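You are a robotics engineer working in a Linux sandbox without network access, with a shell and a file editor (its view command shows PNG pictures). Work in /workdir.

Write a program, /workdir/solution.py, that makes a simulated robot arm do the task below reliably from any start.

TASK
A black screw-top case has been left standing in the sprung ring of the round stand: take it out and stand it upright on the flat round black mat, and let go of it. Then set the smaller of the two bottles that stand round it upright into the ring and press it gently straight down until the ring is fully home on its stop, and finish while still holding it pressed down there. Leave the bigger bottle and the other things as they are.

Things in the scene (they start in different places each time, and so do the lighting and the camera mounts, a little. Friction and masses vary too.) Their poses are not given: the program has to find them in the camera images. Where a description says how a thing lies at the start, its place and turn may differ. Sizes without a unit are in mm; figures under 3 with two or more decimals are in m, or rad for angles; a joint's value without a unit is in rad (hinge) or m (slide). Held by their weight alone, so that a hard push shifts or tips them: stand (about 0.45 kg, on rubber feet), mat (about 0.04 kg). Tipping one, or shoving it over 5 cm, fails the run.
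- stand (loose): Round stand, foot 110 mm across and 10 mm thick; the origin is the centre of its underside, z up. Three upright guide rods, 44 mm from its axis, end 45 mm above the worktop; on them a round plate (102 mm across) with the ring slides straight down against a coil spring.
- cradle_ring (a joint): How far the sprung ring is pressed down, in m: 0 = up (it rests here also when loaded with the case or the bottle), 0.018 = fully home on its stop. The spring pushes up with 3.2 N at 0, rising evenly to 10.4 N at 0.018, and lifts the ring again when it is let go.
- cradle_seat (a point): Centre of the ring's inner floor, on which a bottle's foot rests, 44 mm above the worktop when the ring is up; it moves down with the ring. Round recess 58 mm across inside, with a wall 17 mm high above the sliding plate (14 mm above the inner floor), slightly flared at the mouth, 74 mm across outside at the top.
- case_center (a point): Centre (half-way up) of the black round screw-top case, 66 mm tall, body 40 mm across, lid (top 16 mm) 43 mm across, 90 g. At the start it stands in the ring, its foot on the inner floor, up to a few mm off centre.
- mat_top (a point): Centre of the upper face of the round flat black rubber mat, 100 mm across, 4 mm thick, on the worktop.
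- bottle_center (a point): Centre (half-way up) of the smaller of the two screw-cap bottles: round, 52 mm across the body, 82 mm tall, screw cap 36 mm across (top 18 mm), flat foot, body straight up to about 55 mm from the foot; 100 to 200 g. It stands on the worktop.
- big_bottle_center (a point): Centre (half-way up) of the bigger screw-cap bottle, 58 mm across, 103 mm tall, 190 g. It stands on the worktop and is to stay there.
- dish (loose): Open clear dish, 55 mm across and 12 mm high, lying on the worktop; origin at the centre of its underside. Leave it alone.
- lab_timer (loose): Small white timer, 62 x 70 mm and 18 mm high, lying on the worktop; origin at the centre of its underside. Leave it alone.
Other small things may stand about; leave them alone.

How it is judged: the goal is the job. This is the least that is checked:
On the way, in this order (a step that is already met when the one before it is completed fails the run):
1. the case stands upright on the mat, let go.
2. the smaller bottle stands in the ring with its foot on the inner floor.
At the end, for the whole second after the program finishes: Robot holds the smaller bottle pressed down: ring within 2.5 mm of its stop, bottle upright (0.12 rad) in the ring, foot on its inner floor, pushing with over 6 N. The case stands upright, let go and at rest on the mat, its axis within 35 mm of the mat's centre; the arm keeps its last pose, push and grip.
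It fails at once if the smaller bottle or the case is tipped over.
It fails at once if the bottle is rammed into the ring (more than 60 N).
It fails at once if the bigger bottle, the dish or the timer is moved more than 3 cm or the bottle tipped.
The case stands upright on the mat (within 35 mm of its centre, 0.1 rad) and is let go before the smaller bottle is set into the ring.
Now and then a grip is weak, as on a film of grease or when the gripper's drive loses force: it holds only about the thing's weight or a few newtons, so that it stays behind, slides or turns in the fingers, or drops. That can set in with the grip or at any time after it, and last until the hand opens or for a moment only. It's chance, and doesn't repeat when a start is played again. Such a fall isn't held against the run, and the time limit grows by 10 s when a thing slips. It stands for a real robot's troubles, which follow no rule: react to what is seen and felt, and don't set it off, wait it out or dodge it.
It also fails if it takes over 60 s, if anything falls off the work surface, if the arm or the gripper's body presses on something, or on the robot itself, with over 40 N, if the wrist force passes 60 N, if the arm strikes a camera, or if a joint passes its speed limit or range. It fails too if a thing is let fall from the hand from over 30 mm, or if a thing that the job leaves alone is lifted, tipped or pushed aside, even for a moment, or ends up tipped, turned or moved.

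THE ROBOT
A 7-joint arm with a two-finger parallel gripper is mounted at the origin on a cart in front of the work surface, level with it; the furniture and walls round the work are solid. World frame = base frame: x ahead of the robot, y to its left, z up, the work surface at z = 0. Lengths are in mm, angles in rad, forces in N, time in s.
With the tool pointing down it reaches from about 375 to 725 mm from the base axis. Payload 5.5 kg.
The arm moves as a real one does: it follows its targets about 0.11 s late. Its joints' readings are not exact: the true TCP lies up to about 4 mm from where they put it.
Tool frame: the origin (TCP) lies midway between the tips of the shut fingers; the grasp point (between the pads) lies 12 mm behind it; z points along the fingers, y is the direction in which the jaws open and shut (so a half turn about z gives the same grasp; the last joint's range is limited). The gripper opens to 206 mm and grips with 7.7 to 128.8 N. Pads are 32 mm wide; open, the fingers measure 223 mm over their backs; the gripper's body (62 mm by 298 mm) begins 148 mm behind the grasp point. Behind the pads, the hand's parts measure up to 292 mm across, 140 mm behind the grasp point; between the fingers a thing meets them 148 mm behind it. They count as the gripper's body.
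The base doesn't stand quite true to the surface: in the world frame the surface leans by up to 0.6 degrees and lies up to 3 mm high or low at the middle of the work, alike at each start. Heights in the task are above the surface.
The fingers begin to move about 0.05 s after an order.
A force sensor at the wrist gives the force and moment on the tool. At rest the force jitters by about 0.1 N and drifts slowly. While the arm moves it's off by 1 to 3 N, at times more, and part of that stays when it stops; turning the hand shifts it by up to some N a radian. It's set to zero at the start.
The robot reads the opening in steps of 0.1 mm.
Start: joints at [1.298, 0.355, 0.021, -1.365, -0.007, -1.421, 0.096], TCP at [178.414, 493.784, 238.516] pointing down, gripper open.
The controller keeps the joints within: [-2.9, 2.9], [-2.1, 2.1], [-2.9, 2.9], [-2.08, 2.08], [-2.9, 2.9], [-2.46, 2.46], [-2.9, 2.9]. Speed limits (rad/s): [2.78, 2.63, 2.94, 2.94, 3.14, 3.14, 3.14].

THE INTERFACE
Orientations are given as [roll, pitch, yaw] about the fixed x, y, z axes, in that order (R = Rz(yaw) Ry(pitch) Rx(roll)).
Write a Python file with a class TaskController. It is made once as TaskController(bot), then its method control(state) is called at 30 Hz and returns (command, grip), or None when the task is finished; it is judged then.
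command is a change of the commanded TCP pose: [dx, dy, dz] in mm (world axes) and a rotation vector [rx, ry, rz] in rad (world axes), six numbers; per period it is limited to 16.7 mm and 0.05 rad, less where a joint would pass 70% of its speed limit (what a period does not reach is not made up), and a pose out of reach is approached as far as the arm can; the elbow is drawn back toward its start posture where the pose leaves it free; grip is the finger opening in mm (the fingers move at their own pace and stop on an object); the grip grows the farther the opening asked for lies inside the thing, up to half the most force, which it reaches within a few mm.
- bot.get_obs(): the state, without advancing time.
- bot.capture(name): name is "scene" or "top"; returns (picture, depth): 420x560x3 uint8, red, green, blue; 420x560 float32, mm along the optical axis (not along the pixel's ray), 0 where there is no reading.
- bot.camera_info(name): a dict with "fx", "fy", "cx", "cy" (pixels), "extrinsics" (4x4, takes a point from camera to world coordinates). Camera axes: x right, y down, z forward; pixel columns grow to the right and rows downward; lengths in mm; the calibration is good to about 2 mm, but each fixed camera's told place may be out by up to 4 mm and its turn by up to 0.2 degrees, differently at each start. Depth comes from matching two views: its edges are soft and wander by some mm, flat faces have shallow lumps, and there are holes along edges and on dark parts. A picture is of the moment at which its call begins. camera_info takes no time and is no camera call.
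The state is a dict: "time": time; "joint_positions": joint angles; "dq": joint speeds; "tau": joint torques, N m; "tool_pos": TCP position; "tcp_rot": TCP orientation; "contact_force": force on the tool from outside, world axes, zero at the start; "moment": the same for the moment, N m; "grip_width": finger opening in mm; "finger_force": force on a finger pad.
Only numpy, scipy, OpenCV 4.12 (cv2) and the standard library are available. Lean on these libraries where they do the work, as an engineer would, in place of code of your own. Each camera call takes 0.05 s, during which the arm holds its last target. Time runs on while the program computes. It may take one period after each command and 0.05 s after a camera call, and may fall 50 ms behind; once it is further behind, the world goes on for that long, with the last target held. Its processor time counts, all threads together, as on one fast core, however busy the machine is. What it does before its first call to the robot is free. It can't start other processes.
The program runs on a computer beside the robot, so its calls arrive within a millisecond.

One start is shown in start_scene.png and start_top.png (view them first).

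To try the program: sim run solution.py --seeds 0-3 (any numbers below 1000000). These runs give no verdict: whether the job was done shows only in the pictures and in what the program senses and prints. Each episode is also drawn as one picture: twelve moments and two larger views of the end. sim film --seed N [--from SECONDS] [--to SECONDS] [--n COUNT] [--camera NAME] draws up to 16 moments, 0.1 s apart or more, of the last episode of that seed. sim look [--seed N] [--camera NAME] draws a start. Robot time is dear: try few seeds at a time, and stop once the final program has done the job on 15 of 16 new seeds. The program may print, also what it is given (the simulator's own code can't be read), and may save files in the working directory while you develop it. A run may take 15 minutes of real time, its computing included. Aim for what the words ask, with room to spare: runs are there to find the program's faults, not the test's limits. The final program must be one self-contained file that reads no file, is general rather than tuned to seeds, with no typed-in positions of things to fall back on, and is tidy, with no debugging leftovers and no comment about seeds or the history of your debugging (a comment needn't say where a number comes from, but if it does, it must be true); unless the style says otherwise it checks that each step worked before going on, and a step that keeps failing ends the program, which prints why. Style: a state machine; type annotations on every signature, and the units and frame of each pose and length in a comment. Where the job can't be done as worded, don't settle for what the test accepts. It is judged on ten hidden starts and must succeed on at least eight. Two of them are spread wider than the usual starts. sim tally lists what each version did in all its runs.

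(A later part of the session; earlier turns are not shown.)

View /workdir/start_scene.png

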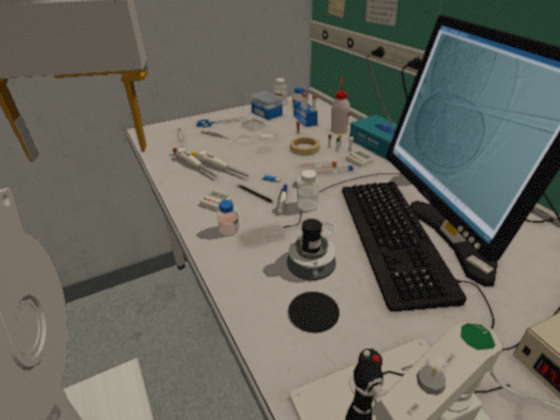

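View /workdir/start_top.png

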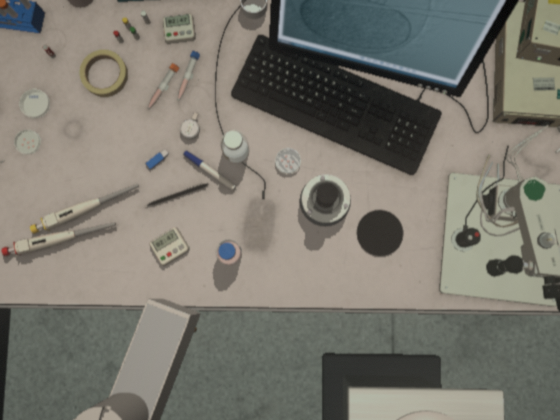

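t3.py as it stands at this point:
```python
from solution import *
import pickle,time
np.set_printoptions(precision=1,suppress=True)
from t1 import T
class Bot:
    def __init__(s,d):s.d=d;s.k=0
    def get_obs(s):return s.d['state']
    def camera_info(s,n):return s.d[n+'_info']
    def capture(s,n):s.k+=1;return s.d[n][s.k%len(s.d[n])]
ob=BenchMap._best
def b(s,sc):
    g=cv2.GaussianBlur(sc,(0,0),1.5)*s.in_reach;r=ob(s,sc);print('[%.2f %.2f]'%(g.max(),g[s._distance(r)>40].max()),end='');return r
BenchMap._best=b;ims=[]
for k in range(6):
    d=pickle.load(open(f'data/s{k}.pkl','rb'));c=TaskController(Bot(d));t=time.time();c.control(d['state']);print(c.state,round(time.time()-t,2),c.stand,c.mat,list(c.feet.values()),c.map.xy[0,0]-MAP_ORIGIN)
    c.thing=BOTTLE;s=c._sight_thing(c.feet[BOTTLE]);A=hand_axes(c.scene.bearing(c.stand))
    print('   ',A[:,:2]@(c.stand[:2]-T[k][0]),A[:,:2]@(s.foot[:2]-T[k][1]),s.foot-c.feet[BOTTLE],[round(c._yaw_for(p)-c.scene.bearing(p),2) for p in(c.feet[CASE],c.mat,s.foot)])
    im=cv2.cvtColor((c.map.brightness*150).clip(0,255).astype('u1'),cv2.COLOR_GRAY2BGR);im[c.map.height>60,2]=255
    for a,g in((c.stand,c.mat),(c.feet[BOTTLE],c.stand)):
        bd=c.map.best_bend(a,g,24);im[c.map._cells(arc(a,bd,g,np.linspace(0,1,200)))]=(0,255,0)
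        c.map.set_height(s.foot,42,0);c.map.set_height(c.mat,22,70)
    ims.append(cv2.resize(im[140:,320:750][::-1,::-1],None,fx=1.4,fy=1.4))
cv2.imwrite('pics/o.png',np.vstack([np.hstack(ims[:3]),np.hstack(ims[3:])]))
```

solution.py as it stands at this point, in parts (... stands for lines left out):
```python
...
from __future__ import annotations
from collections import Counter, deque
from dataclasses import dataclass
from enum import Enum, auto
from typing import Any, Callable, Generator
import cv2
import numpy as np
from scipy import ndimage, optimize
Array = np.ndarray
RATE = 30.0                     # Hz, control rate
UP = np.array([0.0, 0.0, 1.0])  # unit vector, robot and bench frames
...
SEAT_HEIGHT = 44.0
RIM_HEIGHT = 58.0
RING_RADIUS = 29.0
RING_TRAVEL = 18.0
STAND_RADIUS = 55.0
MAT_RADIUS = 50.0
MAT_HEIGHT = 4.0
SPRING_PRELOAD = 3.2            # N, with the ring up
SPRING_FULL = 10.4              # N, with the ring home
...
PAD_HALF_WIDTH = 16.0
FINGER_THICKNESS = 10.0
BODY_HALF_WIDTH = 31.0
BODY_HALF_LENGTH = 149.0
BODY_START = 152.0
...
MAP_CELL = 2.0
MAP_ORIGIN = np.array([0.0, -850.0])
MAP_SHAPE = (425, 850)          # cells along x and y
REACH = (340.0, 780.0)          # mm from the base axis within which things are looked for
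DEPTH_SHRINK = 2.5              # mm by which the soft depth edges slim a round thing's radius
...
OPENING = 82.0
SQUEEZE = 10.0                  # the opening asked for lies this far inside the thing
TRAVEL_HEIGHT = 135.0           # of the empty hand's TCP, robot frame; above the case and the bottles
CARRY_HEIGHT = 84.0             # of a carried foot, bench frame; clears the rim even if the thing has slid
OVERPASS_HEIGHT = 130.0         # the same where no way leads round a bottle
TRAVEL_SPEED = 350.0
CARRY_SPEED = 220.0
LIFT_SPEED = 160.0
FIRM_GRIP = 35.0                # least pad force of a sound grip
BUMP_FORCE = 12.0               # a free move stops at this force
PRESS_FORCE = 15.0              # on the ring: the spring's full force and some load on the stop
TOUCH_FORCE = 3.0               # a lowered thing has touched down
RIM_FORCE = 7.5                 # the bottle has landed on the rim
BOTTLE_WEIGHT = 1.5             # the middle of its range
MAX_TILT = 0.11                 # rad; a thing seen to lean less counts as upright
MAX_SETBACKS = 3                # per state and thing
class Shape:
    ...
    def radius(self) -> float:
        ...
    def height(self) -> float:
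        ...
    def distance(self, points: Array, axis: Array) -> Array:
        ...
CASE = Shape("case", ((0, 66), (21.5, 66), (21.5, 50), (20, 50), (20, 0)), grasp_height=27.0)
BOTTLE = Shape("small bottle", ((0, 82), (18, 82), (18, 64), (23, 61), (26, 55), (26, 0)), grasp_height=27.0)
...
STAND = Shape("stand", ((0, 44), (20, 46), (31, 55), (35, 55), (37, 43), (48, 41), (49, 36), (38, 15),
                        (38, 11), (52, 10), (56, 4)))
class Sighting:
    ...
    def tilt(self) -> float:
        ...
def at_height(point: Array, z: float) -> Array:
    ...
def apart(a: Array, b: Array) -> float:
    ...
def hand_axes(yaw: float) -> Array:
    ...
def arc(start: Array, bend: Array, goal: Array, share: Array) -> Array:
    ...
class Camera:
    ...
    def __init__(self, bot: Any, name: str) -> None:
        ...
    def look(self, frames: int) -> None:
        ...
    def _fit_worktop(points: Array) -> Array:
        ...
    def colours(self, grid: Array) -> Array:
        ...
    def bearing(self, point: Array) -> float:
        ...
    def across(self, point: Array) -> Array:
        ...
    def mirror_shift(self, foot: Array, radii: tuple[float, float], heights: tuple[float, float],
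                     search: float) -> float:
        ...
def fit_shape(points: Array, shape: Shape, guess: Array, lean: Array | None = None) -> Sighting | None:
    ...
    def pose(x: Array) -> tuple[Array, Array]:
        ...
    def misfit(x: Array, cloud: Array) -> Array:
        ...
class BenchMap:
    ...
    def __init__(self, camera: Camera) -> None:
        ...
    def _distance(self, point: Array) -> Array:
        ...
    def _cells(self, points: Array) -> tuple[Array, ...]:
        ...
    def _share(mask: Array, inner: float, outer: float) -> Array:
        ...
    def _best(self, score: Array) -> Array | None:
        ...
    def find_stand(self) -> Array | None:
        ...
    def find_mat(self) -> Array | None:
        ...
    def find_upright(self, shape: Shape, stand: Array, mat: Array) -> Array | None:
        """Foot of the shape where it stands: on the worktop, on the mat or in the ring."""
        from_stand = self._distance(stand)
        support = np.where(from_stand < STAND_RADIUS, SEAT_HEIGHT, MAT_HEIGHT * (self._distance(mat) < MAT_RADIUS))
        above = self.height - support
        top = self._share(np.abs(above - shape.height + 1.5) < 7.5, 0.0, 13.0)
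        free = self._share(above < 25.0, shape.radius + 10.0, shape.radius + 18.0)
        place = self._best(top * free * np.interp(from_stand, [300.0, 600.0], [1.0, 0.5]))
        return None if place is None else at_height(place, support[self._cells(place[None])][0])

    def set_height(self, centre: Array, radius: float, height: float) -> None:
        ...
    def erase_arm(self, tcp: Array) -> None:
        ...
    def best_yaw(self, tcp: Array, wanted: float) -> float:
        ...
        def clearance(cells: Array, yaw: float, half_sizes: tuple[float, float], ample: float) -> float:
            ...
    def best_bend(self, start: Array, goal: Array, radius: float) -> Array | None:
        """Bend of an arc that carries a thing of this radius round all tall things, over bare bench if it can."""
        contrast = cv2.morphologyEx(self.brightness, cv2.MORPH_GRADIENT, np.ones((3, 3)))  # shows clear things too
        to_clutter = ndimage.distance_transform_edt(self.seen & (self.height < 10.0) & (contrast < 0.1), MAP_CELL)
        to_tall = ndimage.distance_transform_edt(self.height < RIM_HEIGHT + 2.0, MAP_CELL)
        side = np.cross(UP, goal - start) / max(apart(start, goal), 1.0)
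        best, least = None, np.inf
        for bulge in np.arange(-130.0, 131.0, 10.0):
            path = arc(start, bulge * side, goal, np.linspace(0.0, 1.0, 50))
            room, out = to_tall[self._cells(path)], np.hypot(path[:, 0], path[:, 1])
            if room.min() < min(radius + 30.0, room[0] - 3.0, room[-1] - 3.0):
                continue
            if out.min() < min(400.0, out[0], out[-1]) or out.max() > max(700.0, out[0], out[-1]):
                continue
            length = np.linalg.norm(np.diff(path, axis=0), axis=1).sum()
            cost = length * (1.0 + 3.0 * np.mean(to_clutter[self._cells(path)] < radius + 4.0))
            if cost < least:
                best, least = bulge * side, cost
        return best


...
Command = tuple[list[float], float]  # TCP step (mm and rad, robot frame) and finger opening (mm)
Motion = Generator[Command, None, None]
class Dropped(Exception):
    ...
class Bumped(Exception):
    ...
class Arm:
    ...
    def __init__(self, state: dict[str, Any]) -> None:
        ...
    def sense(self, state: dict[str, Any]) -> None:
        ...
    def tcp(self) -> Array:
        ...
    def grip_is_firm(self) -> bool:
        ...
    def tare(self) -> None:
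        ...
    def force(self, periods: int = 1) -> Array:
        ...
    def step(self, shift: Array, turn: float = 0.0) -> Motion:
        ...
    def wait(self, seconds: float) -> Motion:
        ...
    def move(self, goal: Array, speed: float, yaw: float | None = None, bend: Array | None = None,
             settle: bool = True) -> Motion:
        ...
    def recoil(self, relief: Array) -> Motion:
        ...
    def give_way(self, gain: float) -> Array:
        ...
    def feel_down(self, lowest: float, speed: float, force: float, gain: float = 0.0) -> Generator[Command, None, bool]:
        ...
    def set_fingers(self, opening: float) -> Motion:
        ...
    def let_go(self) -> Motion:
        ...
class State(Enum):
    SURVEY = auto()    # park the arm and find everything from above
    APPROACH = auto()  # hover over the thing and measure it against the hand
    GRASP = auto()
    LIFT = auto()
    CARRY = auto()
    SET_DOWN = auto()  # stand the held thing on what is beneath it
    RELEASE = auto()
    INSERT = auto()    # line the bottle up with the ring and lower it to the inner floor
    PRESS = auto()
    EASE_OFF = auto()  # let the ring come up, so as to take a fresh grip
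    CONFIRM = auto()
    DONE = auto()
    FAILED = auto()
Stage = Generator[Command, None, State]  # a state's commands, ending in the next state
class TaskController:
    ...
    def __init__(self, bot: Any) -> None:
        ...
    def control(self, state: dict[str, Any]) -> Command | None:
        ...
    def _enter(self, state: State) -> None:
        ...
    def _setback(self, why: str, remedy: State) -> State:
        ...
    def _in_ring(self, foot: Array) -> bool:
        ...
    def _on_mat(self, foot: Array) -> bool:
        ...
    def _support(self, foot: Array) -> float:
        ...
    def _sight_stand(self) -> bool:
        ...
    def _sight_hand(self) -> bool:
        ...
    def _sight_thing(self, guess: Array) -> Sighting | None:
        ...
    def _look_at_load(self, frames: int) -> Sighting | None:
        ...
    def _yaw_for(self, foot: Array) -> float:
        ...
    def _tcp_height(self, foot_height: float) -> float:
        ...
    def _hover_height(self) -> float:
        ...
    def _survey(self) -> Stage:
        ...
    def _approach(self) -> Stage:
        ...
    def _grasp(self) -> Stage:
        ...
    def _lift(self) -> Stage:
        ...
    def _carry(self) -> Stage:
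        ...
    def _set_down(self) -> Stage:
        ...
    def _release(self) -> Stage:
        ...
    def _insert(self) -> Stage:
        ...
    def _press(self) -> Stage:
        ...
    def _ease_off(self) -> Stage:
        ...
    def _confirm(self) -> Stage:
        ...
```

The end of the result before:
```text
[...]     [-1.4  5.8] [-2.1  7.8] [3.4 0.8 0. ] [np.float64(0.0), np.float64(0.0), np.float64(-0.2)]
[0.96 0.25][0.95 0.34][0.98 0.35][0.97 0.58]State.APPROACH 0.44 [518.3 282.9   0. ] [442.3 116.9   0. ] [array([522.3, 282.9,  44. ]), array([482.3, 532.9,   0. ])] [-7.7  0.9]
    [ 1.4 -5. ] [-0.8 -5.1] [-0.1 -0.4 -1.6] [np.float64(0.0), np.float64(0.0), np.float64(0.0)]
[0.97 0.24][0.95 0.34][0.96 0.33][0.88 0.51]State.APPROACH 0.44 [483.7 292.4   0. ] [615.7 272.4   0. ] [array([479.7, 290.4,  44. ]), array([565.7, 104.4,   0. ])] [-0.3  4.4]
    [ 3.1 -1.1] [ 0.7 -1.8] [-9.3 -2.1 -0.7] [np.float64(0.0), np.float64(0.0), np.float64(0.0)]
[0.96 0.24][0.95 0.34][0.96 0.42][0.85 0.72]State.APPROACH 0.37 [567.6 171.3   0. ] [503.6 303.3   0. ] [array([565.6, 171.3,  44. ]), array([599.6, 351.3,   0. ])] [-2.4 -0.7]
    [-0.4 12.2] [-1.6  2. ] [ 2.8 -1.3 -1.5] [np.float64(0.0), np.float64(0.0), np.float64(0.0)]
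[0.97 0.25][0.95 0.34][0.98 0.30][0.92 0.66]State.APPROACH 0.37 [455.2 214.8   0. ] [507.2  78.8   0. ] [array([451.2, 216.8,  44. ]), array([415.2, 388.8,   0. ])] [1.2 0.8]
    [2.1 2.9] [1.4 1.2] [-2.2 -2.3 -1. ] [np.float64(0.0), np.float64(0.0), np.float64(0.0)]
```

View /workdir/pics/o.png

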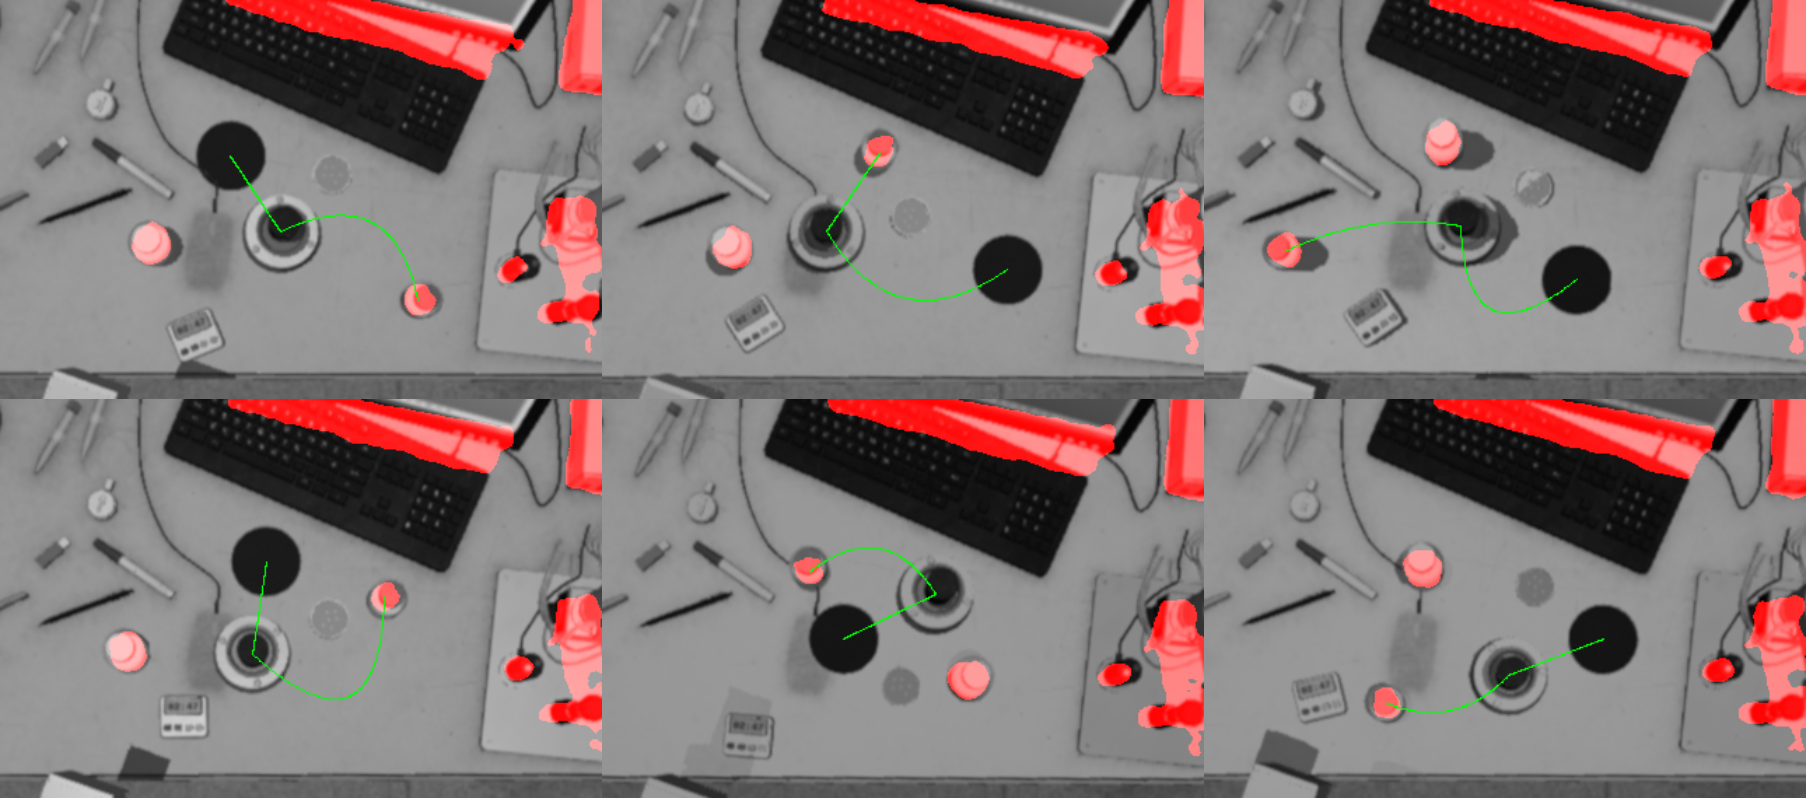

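```bash
cd /workdir; python3 - <<'E'
s=open('solution.py').read()
s=s.replace('''            length = np.linalg.norm(np.diff(path, axis=0), axis=1).sum()
            cost = length * (1.0 + 3.0 * np.mean(to_clutter[self._cells(path)] < radius + 4.0))
''','''            cluttered = to_clutter[self._cells(path[1:])] < radius + 4.0
            cost = np.linalg.norm(np.diff(path, axis=0), axis=1) @ (1.0 + 2.0 * cluttered)
''')
s=s.replace('''        place = self._best(top * free * np''','''        overtopped = self._share(self.height > shape.height + 12.0, 0.0, shape.radius) * (from_stand > STAND_RADIUS)
        place = self._best(top * free * (overtopped < 0.08) * np''')
open('solution.py','w').write(s)
s=open('t3.py').read()
s=s.replace("g[s._distance(r)>40].max()),end='')","g[s._distance(r)>40].max()),s.xy[s._distance(r)>40][g[s._distance(r)>40].argmax()],end='')")
open('t3.py','w').write(s)
E
python3 t3.py | grep State
cat > mk.sh <<'E'
(cat solution.py; echo "WIGGLE=$1"; cat devtail.py) > dev.py
E
sh mk.sh True; time sim run dev.py --seeds 1-4
```

```text
[0.96 0.23] [ 532. -158.][0.95 0.34] [624. 280.][0.96 0.16] [ 714.1 -269.1][0.94 0.54] [460.1 -93.1]State.APPROACH 0.48 [510.1 244.9   0. ] [618.1 316.9   0. ] [array([514.1, 242.9,  44. ]), array([412.1,  48.9,   0. ])] [-7.9 -3.1]
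[0.96 0.26] [ 530. -158.][0.95 0.34] [428.  52.][0.99 0.27] [654.6 238. ][0.90 0.38] [460.6 -86. ]State.APPROACH 0.43 [518.6 324.    0. ] [464.6  66.    0. ] [array([518.6, 326. ,  44. ]), array([630.6, 248. ,   0. ])] [ 0.6 -4. ]
[0.96 0.25] [ 532. -158.][0.95 0.34] [432. 152.][0.98 0.18] [488.3 560.9][0.97 0.58] [462.3 -79.1]State.APPROACH 0.47 [518.3 282.9   0. ] [442.3 116.9   0. ] [array([522.3, 282.9,  44. ]), array([482.3, 532.9,   0. ])] [-7.7  0.9]
[0.97 0.24] [ 532. -170.][0.95 0.34] [614. 308.][0.96 0.14] [ 453.7 -273.6][0.88 0.51] [469.7 -89.6]State.APPROACH 0.49 [483.7 292.4   0. ] [615.7 272.4   0. ] [array([479.7, 290.4,  44. ]), array([565.7, 104.4,   0. ])] [-0.3  4.4]
[0.96 0.24] [ 490. -300.][0.95 0.34] [508. 344.][0.96 0.21] [621.6 341.3][0.85 0.72] [453.6 -94.7]State.APPROACH 0.44 [567.6 171.3   0. ] [503.6 303.3   0. ] [array([565.6, 171.3,  44. ]), array([599.6, 351.3,   0. ])] [-2.4 -0.7]
[0.97 0.25] [ 528. -162.][0.95 0.34] [508. 118.][0.98 0.13] [395.2 368.8][0.92 0.66] [467.2 -87.2]State.APPROACH 0.53 [455.2 214.8   0. ] [507.2  78.8   0. ] [array([451.2, 216.8,  44. ]), array([415.2, 388.8,   0. ])] [1.2 0.8]
seed 1: ran (39.91 s, 0.79 s of it while the program computed)
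  peaks (forces smoothed over 0.04 s; joint_speed as a share of its limit): {'wrist_N': 20.1, 'joint_speed': 0.34}
  printed:
    key 352.628
    0.0 ->APPROACH [178.2 493.4 238.1] err [0. 0. 0.] yaw 1.22 F [0. 0. 0.] w 205.5 ff 0
        [518.6 323.9   0. ] [464.6  65.9   0. ] [array([518.6, 325.9,  44. ]), array([630.6, 247.9,   0. ])]
         tilt 0.042  seen-guess [-0.7 -6.5 -0.1] z 43.9
    3.6 ->GRASP [518.6 326.3 134.6] err [ 0.   0.4 -0.4] yaw 1.12 F [-0.1  0.  -0. ] w 82.0 ff 0
        shift [4.2 1.8 0. ]
    5.6 s, GRASP (case): the fingers have no firm hold; going to RELEASE
    5.6 ->RELEASE [513.6 318.1  70.2] err [-0.1  0.4 -0.8] yaw 1.12 F [0.3 0.8 1.8] w 41.7 ff 27
         tilt 0.043  seen-guess [-6.   4.7 -0.4] z 43.6
    7.1 ->APPROACH [516.1 319.6 135.4] err [2.3 2.  0.4] yaw 1.12 F [0.1 0.2 1.7] w 82.0 ff 0
         tilt 0.039  seen-guess [-6.   4.8 -0.3] z 43.7
    8.1 ->GRASP [514.1 318.2 135.9] err [0.4 0.5 0.9] yaw 1.11 F [-0.2  0.1  0.1] w 82.0 ff 0
        shift [3.9 1.1 0. ]
    10.4 ->LIFT [508.1 323.3  71.4] err [0.1 0.1 0.4] yaw 1.11 F [ 0.1 -0.1 -1. ] w 41.4 ff 64
         tilt 0.018  seen-guess [0.3 0.9 0.9] z 58.1
    11.6 ->CARRY [509.3 324.5  84.7] err [1.2 1.3 1.7] yaw 1.11 F [ 0.1 -0.1 -1.1] w 41.4 ff 64
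    14.9 ->SET_DOWN [460.9  64.1 111.3] err [ 0.4 -0.   0.8] yaw 0.97 F [-0.2 -0.2 -0.9] w 41.4 ff 64
         tilt 0.008  seen-guess [ 0.9 -2.4 -0.3] z 84.2
         tilt -0.035  seen-guess [0.7 1.4 0.2] z 21.6
    17.8 ->RELEASE [460.7  64.4  31.1] err [0.2 0.4 0.5] yaw 0.97 F [-1.4  1.1 13.7] w 41.3 ff 64
         tilt 0.006  seen-guess [0.2 0.5 0.5] z 4.5
    19.6 ->APPROACH [461.8  64.4 133.4] err [ 1.3  0.4 -1.6] yaw 0.97 F [0.1 0.  2.2] w 82.0 ff 0
         tilt 0.016  seen-guess [ 3.3  0.7 -1. ] z -1.0
    21.8 ->GRASP [626.7 247.2 135.4] err [-0.1  0.3  0.4] yaw 0.72 F [-0.1  0.   1.1] w 82.0 ff 0
        shift [3.3 2.3 0. ]
    24.1 ->LIFT [630.4 246.3  26.2] err [-0.1  0.  -0.8] yaw 0.72 F [-3.4 -0.4 11.3] w 50.5 ff 64
         tilt 0.005  seen-guess [-0.   0.1 -0.2] z 13.5
    25.3 ->CARRY [631.3 247.   39.9] err [0.8 0.7 0.9] yaw 0.72 F [ 0.1 -0.1 -1.3] w 50.5 ff 64
    27.8 ->INSERT [515.1 321.4 111.3] err [-0.1 -0.   0.9] yaw 1.12 F [ 0.6 -0.2 -1.4] w 50.5 ff 64
         tilt 0.033  seen-guess [ 0.5 -1.9 -2.2] z 82.7
    30.7 ->PRESS [515.1 322.9  71. ] err [0.2 0.5 1.4] yaw 1.12 F [-0.4 -1.2  1.6] w 50.5 ff 64
        yielded [-0.5  0.2]
        WIGGLE [ 1.1 -5.6] centre -2.3
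    38.4 ->CONFIRM [515.7 322.5  53.1] err [0.8 0.1 0.9] yaw 1.12 F [ 0.3  0.8 14.2] w 50.5 ff 64
         tilt 0.016  seen-guess [-0.   0.4 -0.4] z 24.1
    Done: the case stands on the mat, and the bottle holds the ring home with 14 N.
    38.6 ->DONE [515.7 322.5  53.1] err [0.8 0.  0.9] yaw 1.12 F [ 0.5  0.9 13.8] w 50.5 ff 64
seed 2: ran (42.2 s, 0.52 s of it while the program computed)
  peaks (forces smoothed over 0.04 s; joint_speed as a share of its limit): {'wrist_N': 17.62, 'joint_speed': 0.27}
  printed:
    key 337.263
    0.0 ->APPROACH [178.2 493.4 238.1] err [0. 0. 0.] yaw 1.22 F [0. 0. 0.] w 205.5 ff 0
        [518.1 282.7   0. ] [442.1 116.7   0. ] [array([522.1, 282.7,  44. ]), array([482.1, 532.7,   0. ])]
         tilt 0.024  seen-guess [-3.2 -1.9  0.2] z 44.2
    3.6 ->GRASP [522.1 283.1 134.9] err [-0.   0.3 -0.1] yaw 1.07 F [ 0.  -0.1  0.1] w 82.0 ff 0
        shift [0.6 4.9 0. ]
    5.5 ->LIFT [518.  276.2  70.2] err [-0.3  0.2 -0.8] yaw 1.07 F [-0.4 -0.2  0.3] w 41.2 ff 66
         tilt -0.022  seen-guess [-0.1  0.8 -0.4] z 57.3
    6.7 s, LIFT (case): it does not come up with the hand; going to SET_DOWN
    6.7 ->SET_DOWN [519.6 277.1  84. ] err [1.3 1.1 1. ] yaw 1.07 F [-0.  -0.3 -1.3] w 41.9 ff 9
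         tilt -0.026  seen-guess [0.3 0.3 1.2] z 58.5
         tilt 0.004  seen-guess [-0.2 -0.6  4.2] z 44.7
    8.9 ->RELEASE [518.5 276.3  65.8] err [0.1 0.4 0.4] yaw 1.07 F [ 0.2 -0.1  1.6] w 41.9 ff 9
         tilt 0.016  seen-guess [-0.1 -0.1  1.9] z 45.9
    10.4 ->APPROACH [520.1 277.4 133.5] err [ 1.8  1.4 -1.5] yaw 1.07 F [ 0.3 -0.4  2.5] w 82.0 ff 0
         tilt 0.025  seen-guess [-0.4 -0.3  0.6] z 44.6
    11.1 ->GRASP [518.5 276.6 135.2] err [-0.2 -0.1  0.2] yaw 1.08 F [ 0.  -0.1  1.1] w 82.0 ff 0
        shift [0.3 4.7 0. ]
    13.0 ->LIFT [518.8 276.9  71. ] err [0.1 0.4 0. ] yaw 1.08 F [ 0.3 -0.4  0.5] w 41.3 ff 64
         tilt -0.002  seen-guess [ 0.2 -0.1  0.1] z 57.4
    14.2 ->CARRY [518.9 278.5  84.3] err [0.2 1.9 1.3] yaw 1.08 F [ 0.1 -0.1 -1. ] w 41.3 ff 64
    16.6 ->SET_DOWN [442.3 113.4 111.3] err [0.6 0.8 0.4] yaw 1.06 F [ 0.1 -0.1 -0.9] w 41.3 ff 64
         tilt -0.017  seen-guess [ 0.5 -0.8  0.3] z 84.7
         tilt -0.017  seen-guess [ 0.9  1.3 -1.6] z 20.7
    19.6 ->RELEASE [442.  112.9  31. ] err [0.2 0.3 0.4] yaw 1.06 F [-1.3  0.6 11.5] w 41.3 ff 64
         tilt 0.037  seen-guess [ 0.6 -0.3 -0.9] z 3.1
    21.4 ->APPROACH [443.3 114.2 133.8] err [ 1.5  1.7 -1.2] yaw 1.06 F [-0.1  0.9  2.7] w 82.0 ff 0
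         tilt 0.069  seen-guess [ 0.2 -0.3 -1.3] z -1.3
    24.5 ->GRASP [483.4 527.5 135.7] err [ 1.5 -0.5  0.7] yaw 1.24 F [-0.1 -0.1  1.2] w 82.0 ff 0
        shift [-1.   5.6  0. ]
    26.9 ->LIFT [483.2 526.9  27.5] err [-0.1  0.1  0.5] yaw 1.24 F [0.2 1.3 9.1] w 50.4 ff 64
         tilt 0.032  seen-guess [ 0.6  0.5 -1.5] z 10.2
    27.8 ->CARRY [484.1 526.7  39.2] err [ 0.8 -0.1  0.2] yaw 1.24 F [-0.2 -0.  -1.3] w 50.4 ff 64
    31.4 ->INSERT [518.8 276.8 113.2] err [0.3 0.1 0.3] yaw 1.08 F [-0.1 -0.1 -1.3] w 50.4 ff 64
         tilt 0.022  seen-guess [ 1.2 -0.8  1.1] z 85.7
    34.2 ->PRESS [517.5 277.9  70.3] err [0.2 0.3 1.4] yaw 1.08 F [-0.4 -1.   2.8] w 50.4 ff 64
        yielded [-0.2  0.1]
        WIGGLE [4.8 0.5] centre 2.7
    40.6 ->CONFIRM [518.3 277.3  53.6] err [ 1.3 -1.5  0.7] yaw 1.08 F [-1.8  1.  15.8] w 50.4 ff 64
         tilt 0.02  seen-guess [0.3 0.5 0.7] z 26.4
    Done: the case stands on the mat, and the bottle holds the ring home with 16 N.
    40.9 ->DONE [518.3 277.3  53.6] err [ 1.3 -1.5  0.7] yaw 1.08 F [-1.8  1.1 15.6] w 50.4 ff 64
seed 3: ran (33.18 s, 0.65 s of it while the program computed)
  peaks (forces smoothed over 0.04 s; joint_speed as a share of its limit): {'wrist_N': 15.38, 'joint_speed': 0.22}
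  printed:
    key 352.726
    0.0 ->APPROACH [178.2 493.4 238.1] err [0. 0. 0.] yaw 1.22 F [0. 0. 0.] w 205.5 ff 0
        [483.9 292.8   0. ] [615.9 272.8   0. ] [array([479.9, 290.8,  44. ]), array([565.9, 104.8,   0. ])]
         tilt 0.043  seen-guess [-0.5 -1.3 -0.3] z 43.7
    3.4 ->GRASP [479.9 291.1 134.4] err [-0.   0.3 -0.6] yaw 1.14 F [-0.1 -0.2 -0.2] w 82.0 ff 0
        shift [2.2 3.  0. ]
    5.4 ->LIFT [476.9 286.9  70.3] err [-0.4  0.5 -0.7] yaw 1.14 F [-0.   0.6  0.5] w 41.2 ff 66
         tilt 0.026  seen-guess [-0.2 -0.2  0.8] z 58.5
    6.6 ->CARRY [478.4 287.5  84. ] err [1.2 1.1 1. ] yaw 1.14 F [ 0.2  0.1 -1.2] w 41.2 ff 66
    8.9 ->SET_DOWN [613.  270.8 108.7] err [-0.5  0.3 -0.8] yaw 0.96 F [ 0.1 -0.  -1.4] w 41.2 ff 66
         tilt 0.004  seen-guess [-0.7  0.  -0.3] z 83.7
         tilt -0.001  seen-guess [-0.3 -0.4  0.6] z 22.7
    11.8 ->RELEASE [613.8 270.9  29.1] err [0.3 0.4 0.4] yaw 0.96 F [-0.9  0.4  5.9] w 41.2 ff 65
         tilt -0.015  seen-guess [-0.4  1.5  0. ] z 4.0
    13.6 ->APPROACH [615.3 271.8 135. ] err [ 1.8  1.3 -0. ] yaw 0.96 F [-0.2 -0.3  1.4] w 82.0 ff 0
         tilt 0.038  seen-guess [-9.5 -2.1 -0.1] z -0.1
    15.2 ->GRASP [564.2 102.  135.4] err [0.5 0.2 0.4] yaw 0.86 F [-0.2 -0.2  0.8] w 82.0 ff 0
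        shift [-10.   12.9   0. ]
    17.6 ->LIFT [566.4  89.9  27.3] err [0.  0.1 0.3] yaw 0.86 F [ 0.4 -0.2 -1.4] w 50.5 ff 64
         tilt -0.034  seen-guess [ 12.6 -12.5  -0.2] z 12.2
    18.5 ->CARRY [566.9  89.9  39.7] err [0.6 0.1 0.7] yaw 0.86 F [ 0.6 -0.6 -1.2] w 50.5 ff 64
    22.2 ->INSERT [481.7 292.9 112.2] err [0.4 0.4 0.6] yaw 1.13 F [ 0.4 -0.4 -1.7] w 50.5 ff 64
         tilt -0.013  seen-guess [-1.4  0.7  0. ] z 84.6
    25.0 ->PRESS [482.9 291.7  70. ] err [0.2 0.4 1.5] yaw 1.13 F [-1.   0.1  3.2] w 50.5 ff 64
        yielded [-0. -0.]
        WIGGLE [ 1.4 -3.9] centre -1.3
    31.6 ->CONFIRM [483.  291.7  54. ] err [ 1.1 -0.3  1. ] yaw 1.13 F [-1.   1.6 14. ] w 50.5 ff 64
         tilt 0.05  seen-guess [-0.1 -0.8 -1.4] z 25.1
    Done: the case stands on the mat, and the bottle holds the ring home with 13 N.
    31.9 ->DONE [483.  291.7  54. ] err [ 1.1 -0.3  1. ] yaw 1.13 F [-0.7  1.7 13.4] w 50.5 ff 64
seed 4: ran (33.42 s, 0.68 s of it while the program computed)
  peaks (forces smoothed over 0.04 s; joint_speed as a share of its limit): {'wrist_N': 14.91, 'joint_speed': 0.33}
  printed:
    key 354.397
    0.0 ->APPROACH [178.2 493.4 238.1] err [0. 0. 0.] yaw 1.22 F [0. 0. 0.] w 205.5 ff 0
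        [567.7 171.5   0. ] [503.7 303.5   0. ] [array([565.7, 171.5,  44. ]), array([599.7, 351.5,   0. ])]
         tilt 0.063  seen-guess [ 1.5 -2.1 -0.8] z 43.2
    4.1 ->GRASP [565.4 171.8 134.9] err [-0.3  0.3 -0.1] yaw 0.92 F [-0.1  0.3 -0.3] w 82.0 ff 0
        shift [-6.1  5.1  0. ]
    6.1 ->LIFT [573.5 164.6  71.4] err [0.2 0.4 0.4] yaw 0.92 F [ 0.1 -0.1  0.2] w 41.4 ff 64
         tilt 0.014  seen-guess [ 6.1 -3.9 -0.6] z 55.6
    7.3 ->CARRY [574.6 165.   83.6] err [1.2 0.8 0.6] yaw 0.92 F [ 0.  -0.4 -0.7] w 41.4 ff 64
    9.8 ->SET_DOWN [505.3 302.6 113.3] err [1.3 0.  1.2] yaw 1.12 F [ 0.2 -0.8 -0.4] w 41.4 ff 64
         tilt -0.024  seen-guess [-0.6  0.1 -0.8] z 83.9
         tilt 0.018  seen-guess [-0.3  0.3  2.6] z 24.1
    12.6 ->RELEASE [504.2 302.9  31.4] err [0.3 0.4 0.5] yaw 1.12 F [-1.2  0.4 11.7] w 41.4 ff 64
         tilt 0.038  seen-guess [ 0.7  0.7 -0.1] z 3.9
    14.3 ->APPROACH [504.2 306.3 134.2] err [ 0.2  3.7 -0.8] yaw 1.12 F [-0.3  0.1  1.8] w 82.0 ff 0
         tilt 0.023  seen-guess [ 2.3 -2.1 -2.5] z -2.5
    15.8 ->GRASP [605.2 346.8 134.2] err [-0.7  0.4 -0.8] yaw 1.03 F [0.  0.  0.8] w 82.0 ff 0
        shift [-1.9  0.8  0. ]
    18.1 ->LIFT [603.4 349.4  27.1] err [-0.5  0.9  0.1] yaw 1.03 F [ 1.1 -2.5 10.2] w 50.5 ff 64
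         tilt 0.005  seen-guess [-0.6  1.2 -1.5] z 10.7
    19.0 ->CARRY [604.3 349.2  39.3] err [0.3 0.6 0.3] yaw 1.03 F [-0.2 -0.1 -1.4] w 50.5 ff 64
    21.9 ->INSERT [570.2 170.9 113.1] err [0.5 0.6 0.5] yaw 0.92 F [-0.   0.6 -1.4] w 50.5 ff 64
         tilt -0.023  seen-guess [ 1.1 -0.2  0.2] z 84.3
    24.7 ->PRESS [568.3 171.5  70.8] err [0.2 0.8 1.4] yaw 0.92 F [-0.2  0.1  1.7] w 50.5 ff 64
        yielded [0. 0.]
        WIGGLE [ 2.5 -4.1] centre -0.8
    31.9 ->CONFIRM [568.2 172.2  53.5] err [0.3 1.6 0.6] yaw 0.92 F [-2.2  0.9 15.2] w 50.5 ff 64
         tilt 0.058  seen-guess [-0.3 -0.8 -0.8] z 24.3
    Done: the case stands on the mat, and the bottle holds the ring home with 15 N.
    32.1 ->DONE [568.2 172.2  53.5] err [0.3 1.6 0.7] yaw 0.92 F [-2.2  0.9 15.1] w 50.5 ff 64
seed 1 drawn, picture: /workdir/pics/film_11_1.png
seed 2 drawn, picture: /workdir/pics/film_11_2.png
seed 3 drawn, picture: /workdir/pics/film_11_3.png
seed 4 drawn, picture: /workdir/pics/film_11_4.png
4 run

real	1m32.717s
user	0m0.025s
sys	0m0.004s
```

```bash
cd /workdir; cat > t4.py <<'E'
from solution import *
import pickle
np.set_printoptions(precision=1,suppress=True,linewidth=200)
class B:
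    def __init__(s,d):s.d=d
    def camera_info(s,n):return s.d['info']
ims=[]
for key in('352.628','337.263','352.726','354.397'):
    d=pickle.load(open(f'data/r_{key}.pkl','rb'));c=Camera(B(d),'scene');c.worktop=d['plane']
    for v in d['views']:
        if v['st']!='APPROACH':continue
        c.picture=v['pic'].astype('f4');p=v['state']['tool_pos'];a=c.across(p)
        g=p+np.arange(130,-130,-.6)[:,None,None]*UP+np.arange(-70,70,.6)[:,None]*a
        im=c.colours(g).clip(0,255);o=(im[...,0]-im[...,2])/(im[...,0]+im[...,2]+10)
        im=(im*1.4).clip(0,255).astype('u1')[...,::-1].copy();im[:,117]=(0,0,255)
        ims.append(np.vstack([im,cv2.applyColorMap((o*400).clip(0,255).astype('u1'),cv2.COLORMAP_TURBO)[:250]]))
        L=(v['P']-p)@np.vstack([hand_axes(v['yaw']),UP]).T;m=(abs(L[:,0])<30)&(L[:,2]>10)&(L[:,2]<130)&(abs(L[:,1])<70)
        print(key,(m&(L[:,1]>0)).sum(),(m&(L[:,1]<0)).sum(),(np.median(L[m&(L[:,1]>0),1])+np.median(L[m&(L[:,1]<0),1]))/2,c.mirror_shift(p,(10,60),(20,90),16),c.mirror_shift(p,(34,58),(10,110),16))
    for t0,t1 in {'352.628':[(5.1,6.1),(23.6,24.5)],'337.263':[(5.3,6.8)]}.get(key,[]):
        for n,t,g,st in d['log']:
            if t0<st['time']<t1:print(n,round(st['time'],2),st['tool_pos']-t,st['contact_force'],round(g,1),round(st['grip_width'],1),round(st['finger_force'],1))
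cv2.imwrite('pics/o.png',np.vstack([np.hstack(ims[:5]),np.hstack(ims[5:])]))
E
python3 t4.py
```

View /workdir/pics/o.png

```text
352.628 54 63 2.8208806578897274 3.0 3.0
352.628 43 67 3.0955960153368487 3.0 3.0
352.628 66 145 2.506660751723004 1.25 1.5
GRASP 5.12 [0.4 0.6 0.4] [-0.1 -0.   0.1] 55.0 61.0 0.0
GRASP 5.15 [0.3 1.1 0.3] [ 0.  -0.   0.4] 52.6 58.5 0.0
GRASP 5.18 [0.1 1.4 0.3] [-0.3  0.5  0.4] 50.2 56.1 0.0
GRASP 5.22 [0.1 1.5 0.2] [-0.1  0.4  0.2] 47.7 53.6 0.0
GRASP 5.25 [0.2 1.4 0.2] [-0.   0.4 -0.2] 45.2 51.3 0.0
GRASP 5.28 [0.2 1.2 0. ] [-0.1 -0.  -0. ] 42.8 48.8 0.0
GRASP 5.32 [ 0.1  0.9 -0.1] [-0.2 -0.   0.3] 40.3 46.3 0.0
GRASP 5.35 [ 0.   0.7 -0.2] [-0.1 -0.3  0.1] 37.9 43.9 0.0
GRASP 5.38 [-0.1  0.6 -0.4] [ 0.5 -0.   1.5] 35.4 41.6 43.5
GRASP 5.42 [-0.1  0.5 -0.5] [0.3 0.7 1.4] 33.0 41.3 64.4
GRASP 5.45 [-0.1  0.4 -0.5] [0.4 0.7 1.7] 33.0 41.3 64.4
GRASP 5.48 [-0.1  0.4 -0.6] [0.4 0.9 1.7] 33.0 41.3 64.4
GRASP 5.52 [-0.1  0.4 -0.7] [0.4 0.7 2. ] 33.0 41.3 64.4
GRASP 5.55 [-0.1  0.4 -0.7] [0.6 0.7 1.9] 33.0 41.3 64.4
GRASP 5.58 [-0.1  0.4 -0.8] [0.3 0.8 1.9] 33.0 41.7 27.0
RELEASE 5.62 [-0.2  0.3 -0.8] [-0.   0.5  1.6] 35.4 41.9 15.3
RELEASE 5.65 [-0.2  0.2 -0.9] [-0.6  0.4 -0.8] 37.9 41.4 66.0
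RELEASE 5.68 [-0.3  0.2 -1. ] [0.4 0.5 1.5] 40.4 41.2 66.0
RELEASE 5.72 [-0.4  0.1 -1.1] [-0.2  0.7  1.1] 42.8 41.3 58.0
RELEASE 5.75 [-0.4  0.1 -1. ] [0.4 0.7 1.3] 45.2 41.8 13.3
RELEASE 5.78 [-0.4  0.1 -0.9] [ 0.   0.1 -0.7] 47.7 43.0 1.2
RELEASE 5.82 [-0.3  0.  -0.8] [-0.2 -0.  -0.6] 50.2 44.8 1.2
RELEASE 5.85 [-0.3  0.  -0.6] [-0.   0.1 -0.4] 52.6 47.0 1.1
RELEASE 5.88 [-0.2  0.1 -0.4] [-0.1  0.  -0.5] 55.0 49.2 1.1
RELEASE 5.92 [-0.2  0.1 -0.3] [-0.3  0.  -0.6] 57.5 51.6 1.0
RELEASE 5.95 [-0.1  0.1 -0.1] [-0.4  0.1 -0.6] 60.0 54.0 1.0
RELEASE 5.98 [-0.1  0.2  0. ] [-0.3 -0.2 -0.9] 62.4 56.5 0.9
RELEASE 6.02 [0.  0.2 0.1] [ 0.1  0.1 -0.7] 64.8 58.9 0.8
RELEASE 6.05 [0.  0.2 0.2] [ 0.3 -0.1 -0.6] 67.3 61.3 0.7
RELEASE 6.08 [0.1 0.2 0.3] [ 0.  -0.1  0.3] 69.8 63.8 0.0
GRASP 23.61 [ 0.5 -2.  -0. ] [-0.3 -0.3  0.2] 67.9 73.5 0.0
GRASP 23.64 [ 0.4 -1.8 -0.1] [-0.6 -0.2 -0.1] 65.5 71.2 0.0
GRASP 23.68 [ 0.3 -1.4 -0.2] [-0.4 -0.2  0.3] 63.2 68.8 0.0
GRASP 23.71 [ 0.2 -1.  -0.3] [-0.2 -0.1 -0.1] 60.8 66.6 0.0
GRASP 23.74 [ 0.1 -0.7 -0.4] [-0.4 -0.2  0. ] 58.5 64.2 0.0
GRASP 23.77 [-0.  -0.4 -0.4] [-0.3 -0.1  0.2] 56.1 61.8 0.0
GRASP 23.81 [-0.1 -0.2 -0.5] [-0.3 -0.3  0.1] 53.8 59.5 0.0
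GRASP 23.84 [-0.1 -0.1 -0.6] [-0.3 -0.2  0.1] 51.4 57.1 0.0
GRASP 23.88 [-0.2 -0.1 -0.6] [-1.3  1.   0.9] 49.1 54.8 0.5
GRASP 23.91 [-0.3 -0.  -0.7] [-0.4 -0.2  0.1] 46.7 52.4 0.1
GRASP 23.94 [-0.3 -0.  -0.7] [-0.4 -0.1  3.1] 44.4 50.7 64.9
GRASP 23.98 [-0.3 -0.  -0.7] [-1.6  0.2  6.6] 42.0 50.5 64.4
GRASP 24.01 [-0.2  0.  -0.7] [-2.7 -0.2  8.4] 42.0 50.5 64.4
GRASP 24.04 [-0.2  0.  -0.7] [-3.2 -0.3  9.7] 42.0 50.5 64.4
GRASP 24.07 [-0.2  0.  -0.7] [-3.6 -0.4 10.7] 42.0 50.5 64.4
GRASP 24.11 [-0.1  0.  -0.8] [-3.9 -0.5 11.7] 42.0 50.5 64.4
GRASP 24.14 [-0.1  0.  -0.8] [-4.2 -0.4 12.7] 42.0 50.5 64.4
LIFT 24.18 [-0.1  0.  -0.8] [-4.5 -0.6 13.9] 42.0 50.5 64.4
LIFT 24.21 [-0.   0.  -1.1] [-4.8 -0.7 14.8] 42.0 50.5 64.4
LIFT 24.24 [-0.   0.1 -1.6] [-4.1 -0.9 12.2] 42.0 50.5 64.4
LIFT 24.27 [ 0.   0.1 -2.5] [-1.1 -0.7  2.5] 42.0 50.5 64.3
LIFT 24.31 [ 0.1  0.1 -3.6] [-0.2 -0.5 -1.2] 42.0 50.5 64.3
LIFT 24.34 [ 0.2  0.2 -4.9] [-0.2 -0.9 -1.5] 42.0 50.5 64.3
LIFT 24.38 [ 0.4  0.4 -6. ] [-0.3 -0.4 -1.7] 42.0 50.5 64.3
LIFT 24.41 [ 0.6  0.6 -6.9] [ 0.8  0.6 -1.9] 42.0 50.5 64.3
LIFT 24.44 [ 0.1  0.5 -7.3] [ 0.7  0.1 -1.5] 42.0 50.5 64.3
LIFT 24.48 [-0.9  0.1 -7.3] [-0.2 -0.2 -2.1] 42.0 50.5 64.3
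337.263 57 54 -1.0053678395718997 -1.75 -1.75
337.263 70 49 -1.9793925317827963 -2.0 -2.0
337.263 14 26 -2.522256583789286 -2.75 -2.75
GRASP 5.33 [-0.3  0.1 -1. ] [0.  0.1 1.6] 33.0 41.2 66.0
GRASP 5.36 [-0.3  0.1 -1. ] [ 0.  -0.1  1.4] 33.0 41.2 66.0
GRASP 5.39 [-0.3  0.1 -1. ] [-0.4 -0.   1.3] 33.0 41.2 66.0
GRASP 5.42 [-0.3  0.2 -0.9] [-0.6 -0.1  1.4] 33.0 41.2 66.0
GRASP 5.46 [-0.3  0.2 -0.8] [-0.2 -0.2 -0.9] 33.0 41.2 66.0
LIFT 5.49 [-0.3  0.2 -0.7] [-0.2 -0.  -0.8] 33.0 41.2 66.0
LIFT 5.53 [-0.3  0.2 -0.7] [-0.5 -0.1 -0.8] 33.0 41.2 66.0
LIFT 5.56 [-0.2  0.2 -1.1] [-0.4  0.1 -0.8] 33.0 41.2 66.0
LIFT 5.59 [-0.1  0.3 -1.8] [-0.5  0.2 -0.9] 33.0 41.2 66.0
LIFT 5.62 [ 0.   0.3 -2.7] [-0.1 -0.1 -1. ] 33.0 41.2 66.0
LIFT 5.66 [ 0.3  0.5 -3.7] [-0.2 -0.1 -1.4] 33.0 41.2 66.0
LIFT 5.69 [ 0.5  0.6 -4.8] [ 0.2 -0.1 -1.4] 33.0 41.2 66.0
LIFT 5.72 [ 0.6  0.7 -5.6] [ 1.3  0.3 -0.9] 33.0 41.2 66.0
LIFT 5.76 [-0.1  0.3 -6.1] [ 0.8 -0.5 -1.2] 33.0 41.2 66.0
LIFT 5.79 [-0.9 -0.2 -6. ] [-0.2 -0.1 -1.9] 33.0 41.2 66.0
LIFT 5.83 [-1.4 -0.6 -5.3] [-0.7 -0.4 -1.5] 33.0 41.2 66.0
LIFT 5.86 [-1.3 -0.6 -4.1] [-1.  -1.5 -0.8] 33.0 41.2 66.0
LIFT 5.89 [-0.9 -0.3 -2.6] [ 0.1 -1.3 -0.5] 33.0 41.2 66.0
LIFT 5.92 [-0.1  0.2 -1.1] [-0.5 -0.9  0.1] 33.0 41.2 66.0
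LIFT 5.96 [0.6 0.6 0.1] [-0.4  0.4 -0.4] 33.0 41.2 66.0
LIFT 5.99 [1.1 0.9 0.9] [ 0.3  0.2 -0.3] 33.0 41.2 66.0
LIFT 6.03 [1.4 1.1 1.2] [ 0.3  0.3 -0.1] 33.0 41.2 66.0
LIFT 6.06 [1.3 1.1 1.2] [-0.3 -0.3 -0.8] 33.0 41.2 66.0
LIFT 6.09 [1.2 1.  1.2] [-0.3 -0.1 -0.7] 33.0 41.2 66.0
LIFT 6.12 [1.1 1.  1.2] [-0.  -0.1 -0.9] 33.0 41.2 66.0
LIFT 6.16 [1.1 0.9 1.2] [-0.1 -0.  -1.1] 33.0 41.2 66.0
LIFT 6.19 [1.  0.9 1.2] [-0.1 -0.  -0.9] 33.0 41.2 66.0
LIFT 6.22 [1.1 0.9 1.2] [-0.  -0.  -0.9] 33.0 41.2 66.0
LIFT 6.26 [1.1 0.9 1.1] [ 0.1 -0.3 -0.8] 33.0 41.2 66.4
LIFT 6.29 [1.1 0.9 1.1] [ 0.  -0.1 -0.9] 33.0 41.7 20.7
LIFT 6.33 [1.1 0.9 1.1] [ 0.  -0.1 -0.9] 33.0 41.9 10.8
LIFT 6.36 [1.1 0.9 1.1] [-0.1 -0.1 -1.1] 33.0 41.9 9.2
LIFT 6.39 [1.1 1.  1.1] [-0.  -0.1 -1.1] 33.0 41.9 8.8
LIFT 6.42 [1.1 1.  1.1] [ 0.  -0.2 -1. ] 33.0 41.9 8.7
LIFT 6.46 [1.1 1.  1. ] [-0.  -0.1 -0.9] 33.0 41.9 8.7
LIFT 6.49 [1.2 1.  1. ] [-0.  -0.1 -0.8] 33.0 41.9 8.7
LIFT 6.53 [1.2 1.  1. ] [ 0.  -0.2 -1. ] 33.0 41.9 8.7
LIFT 6.56 [1.2 1.  1. ] [ 0.1 -0.2 -1. ] 33.0 41.9 8.7
SET_DOWN 6.79 [1.  0.9 1.4] [ 0.3  0.1 -1. ] 33.0 41.9 8.7
352.726 64 69 0.2709174513618251 0.75 0.75
352.726 141 118 0.805428140973909 -16.0 1.0
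354.397 87 94 -0.8596567517581164 -8.0 -0.75
354.397 49 49 -1.7683398248246185 -2.0 -1.75
```

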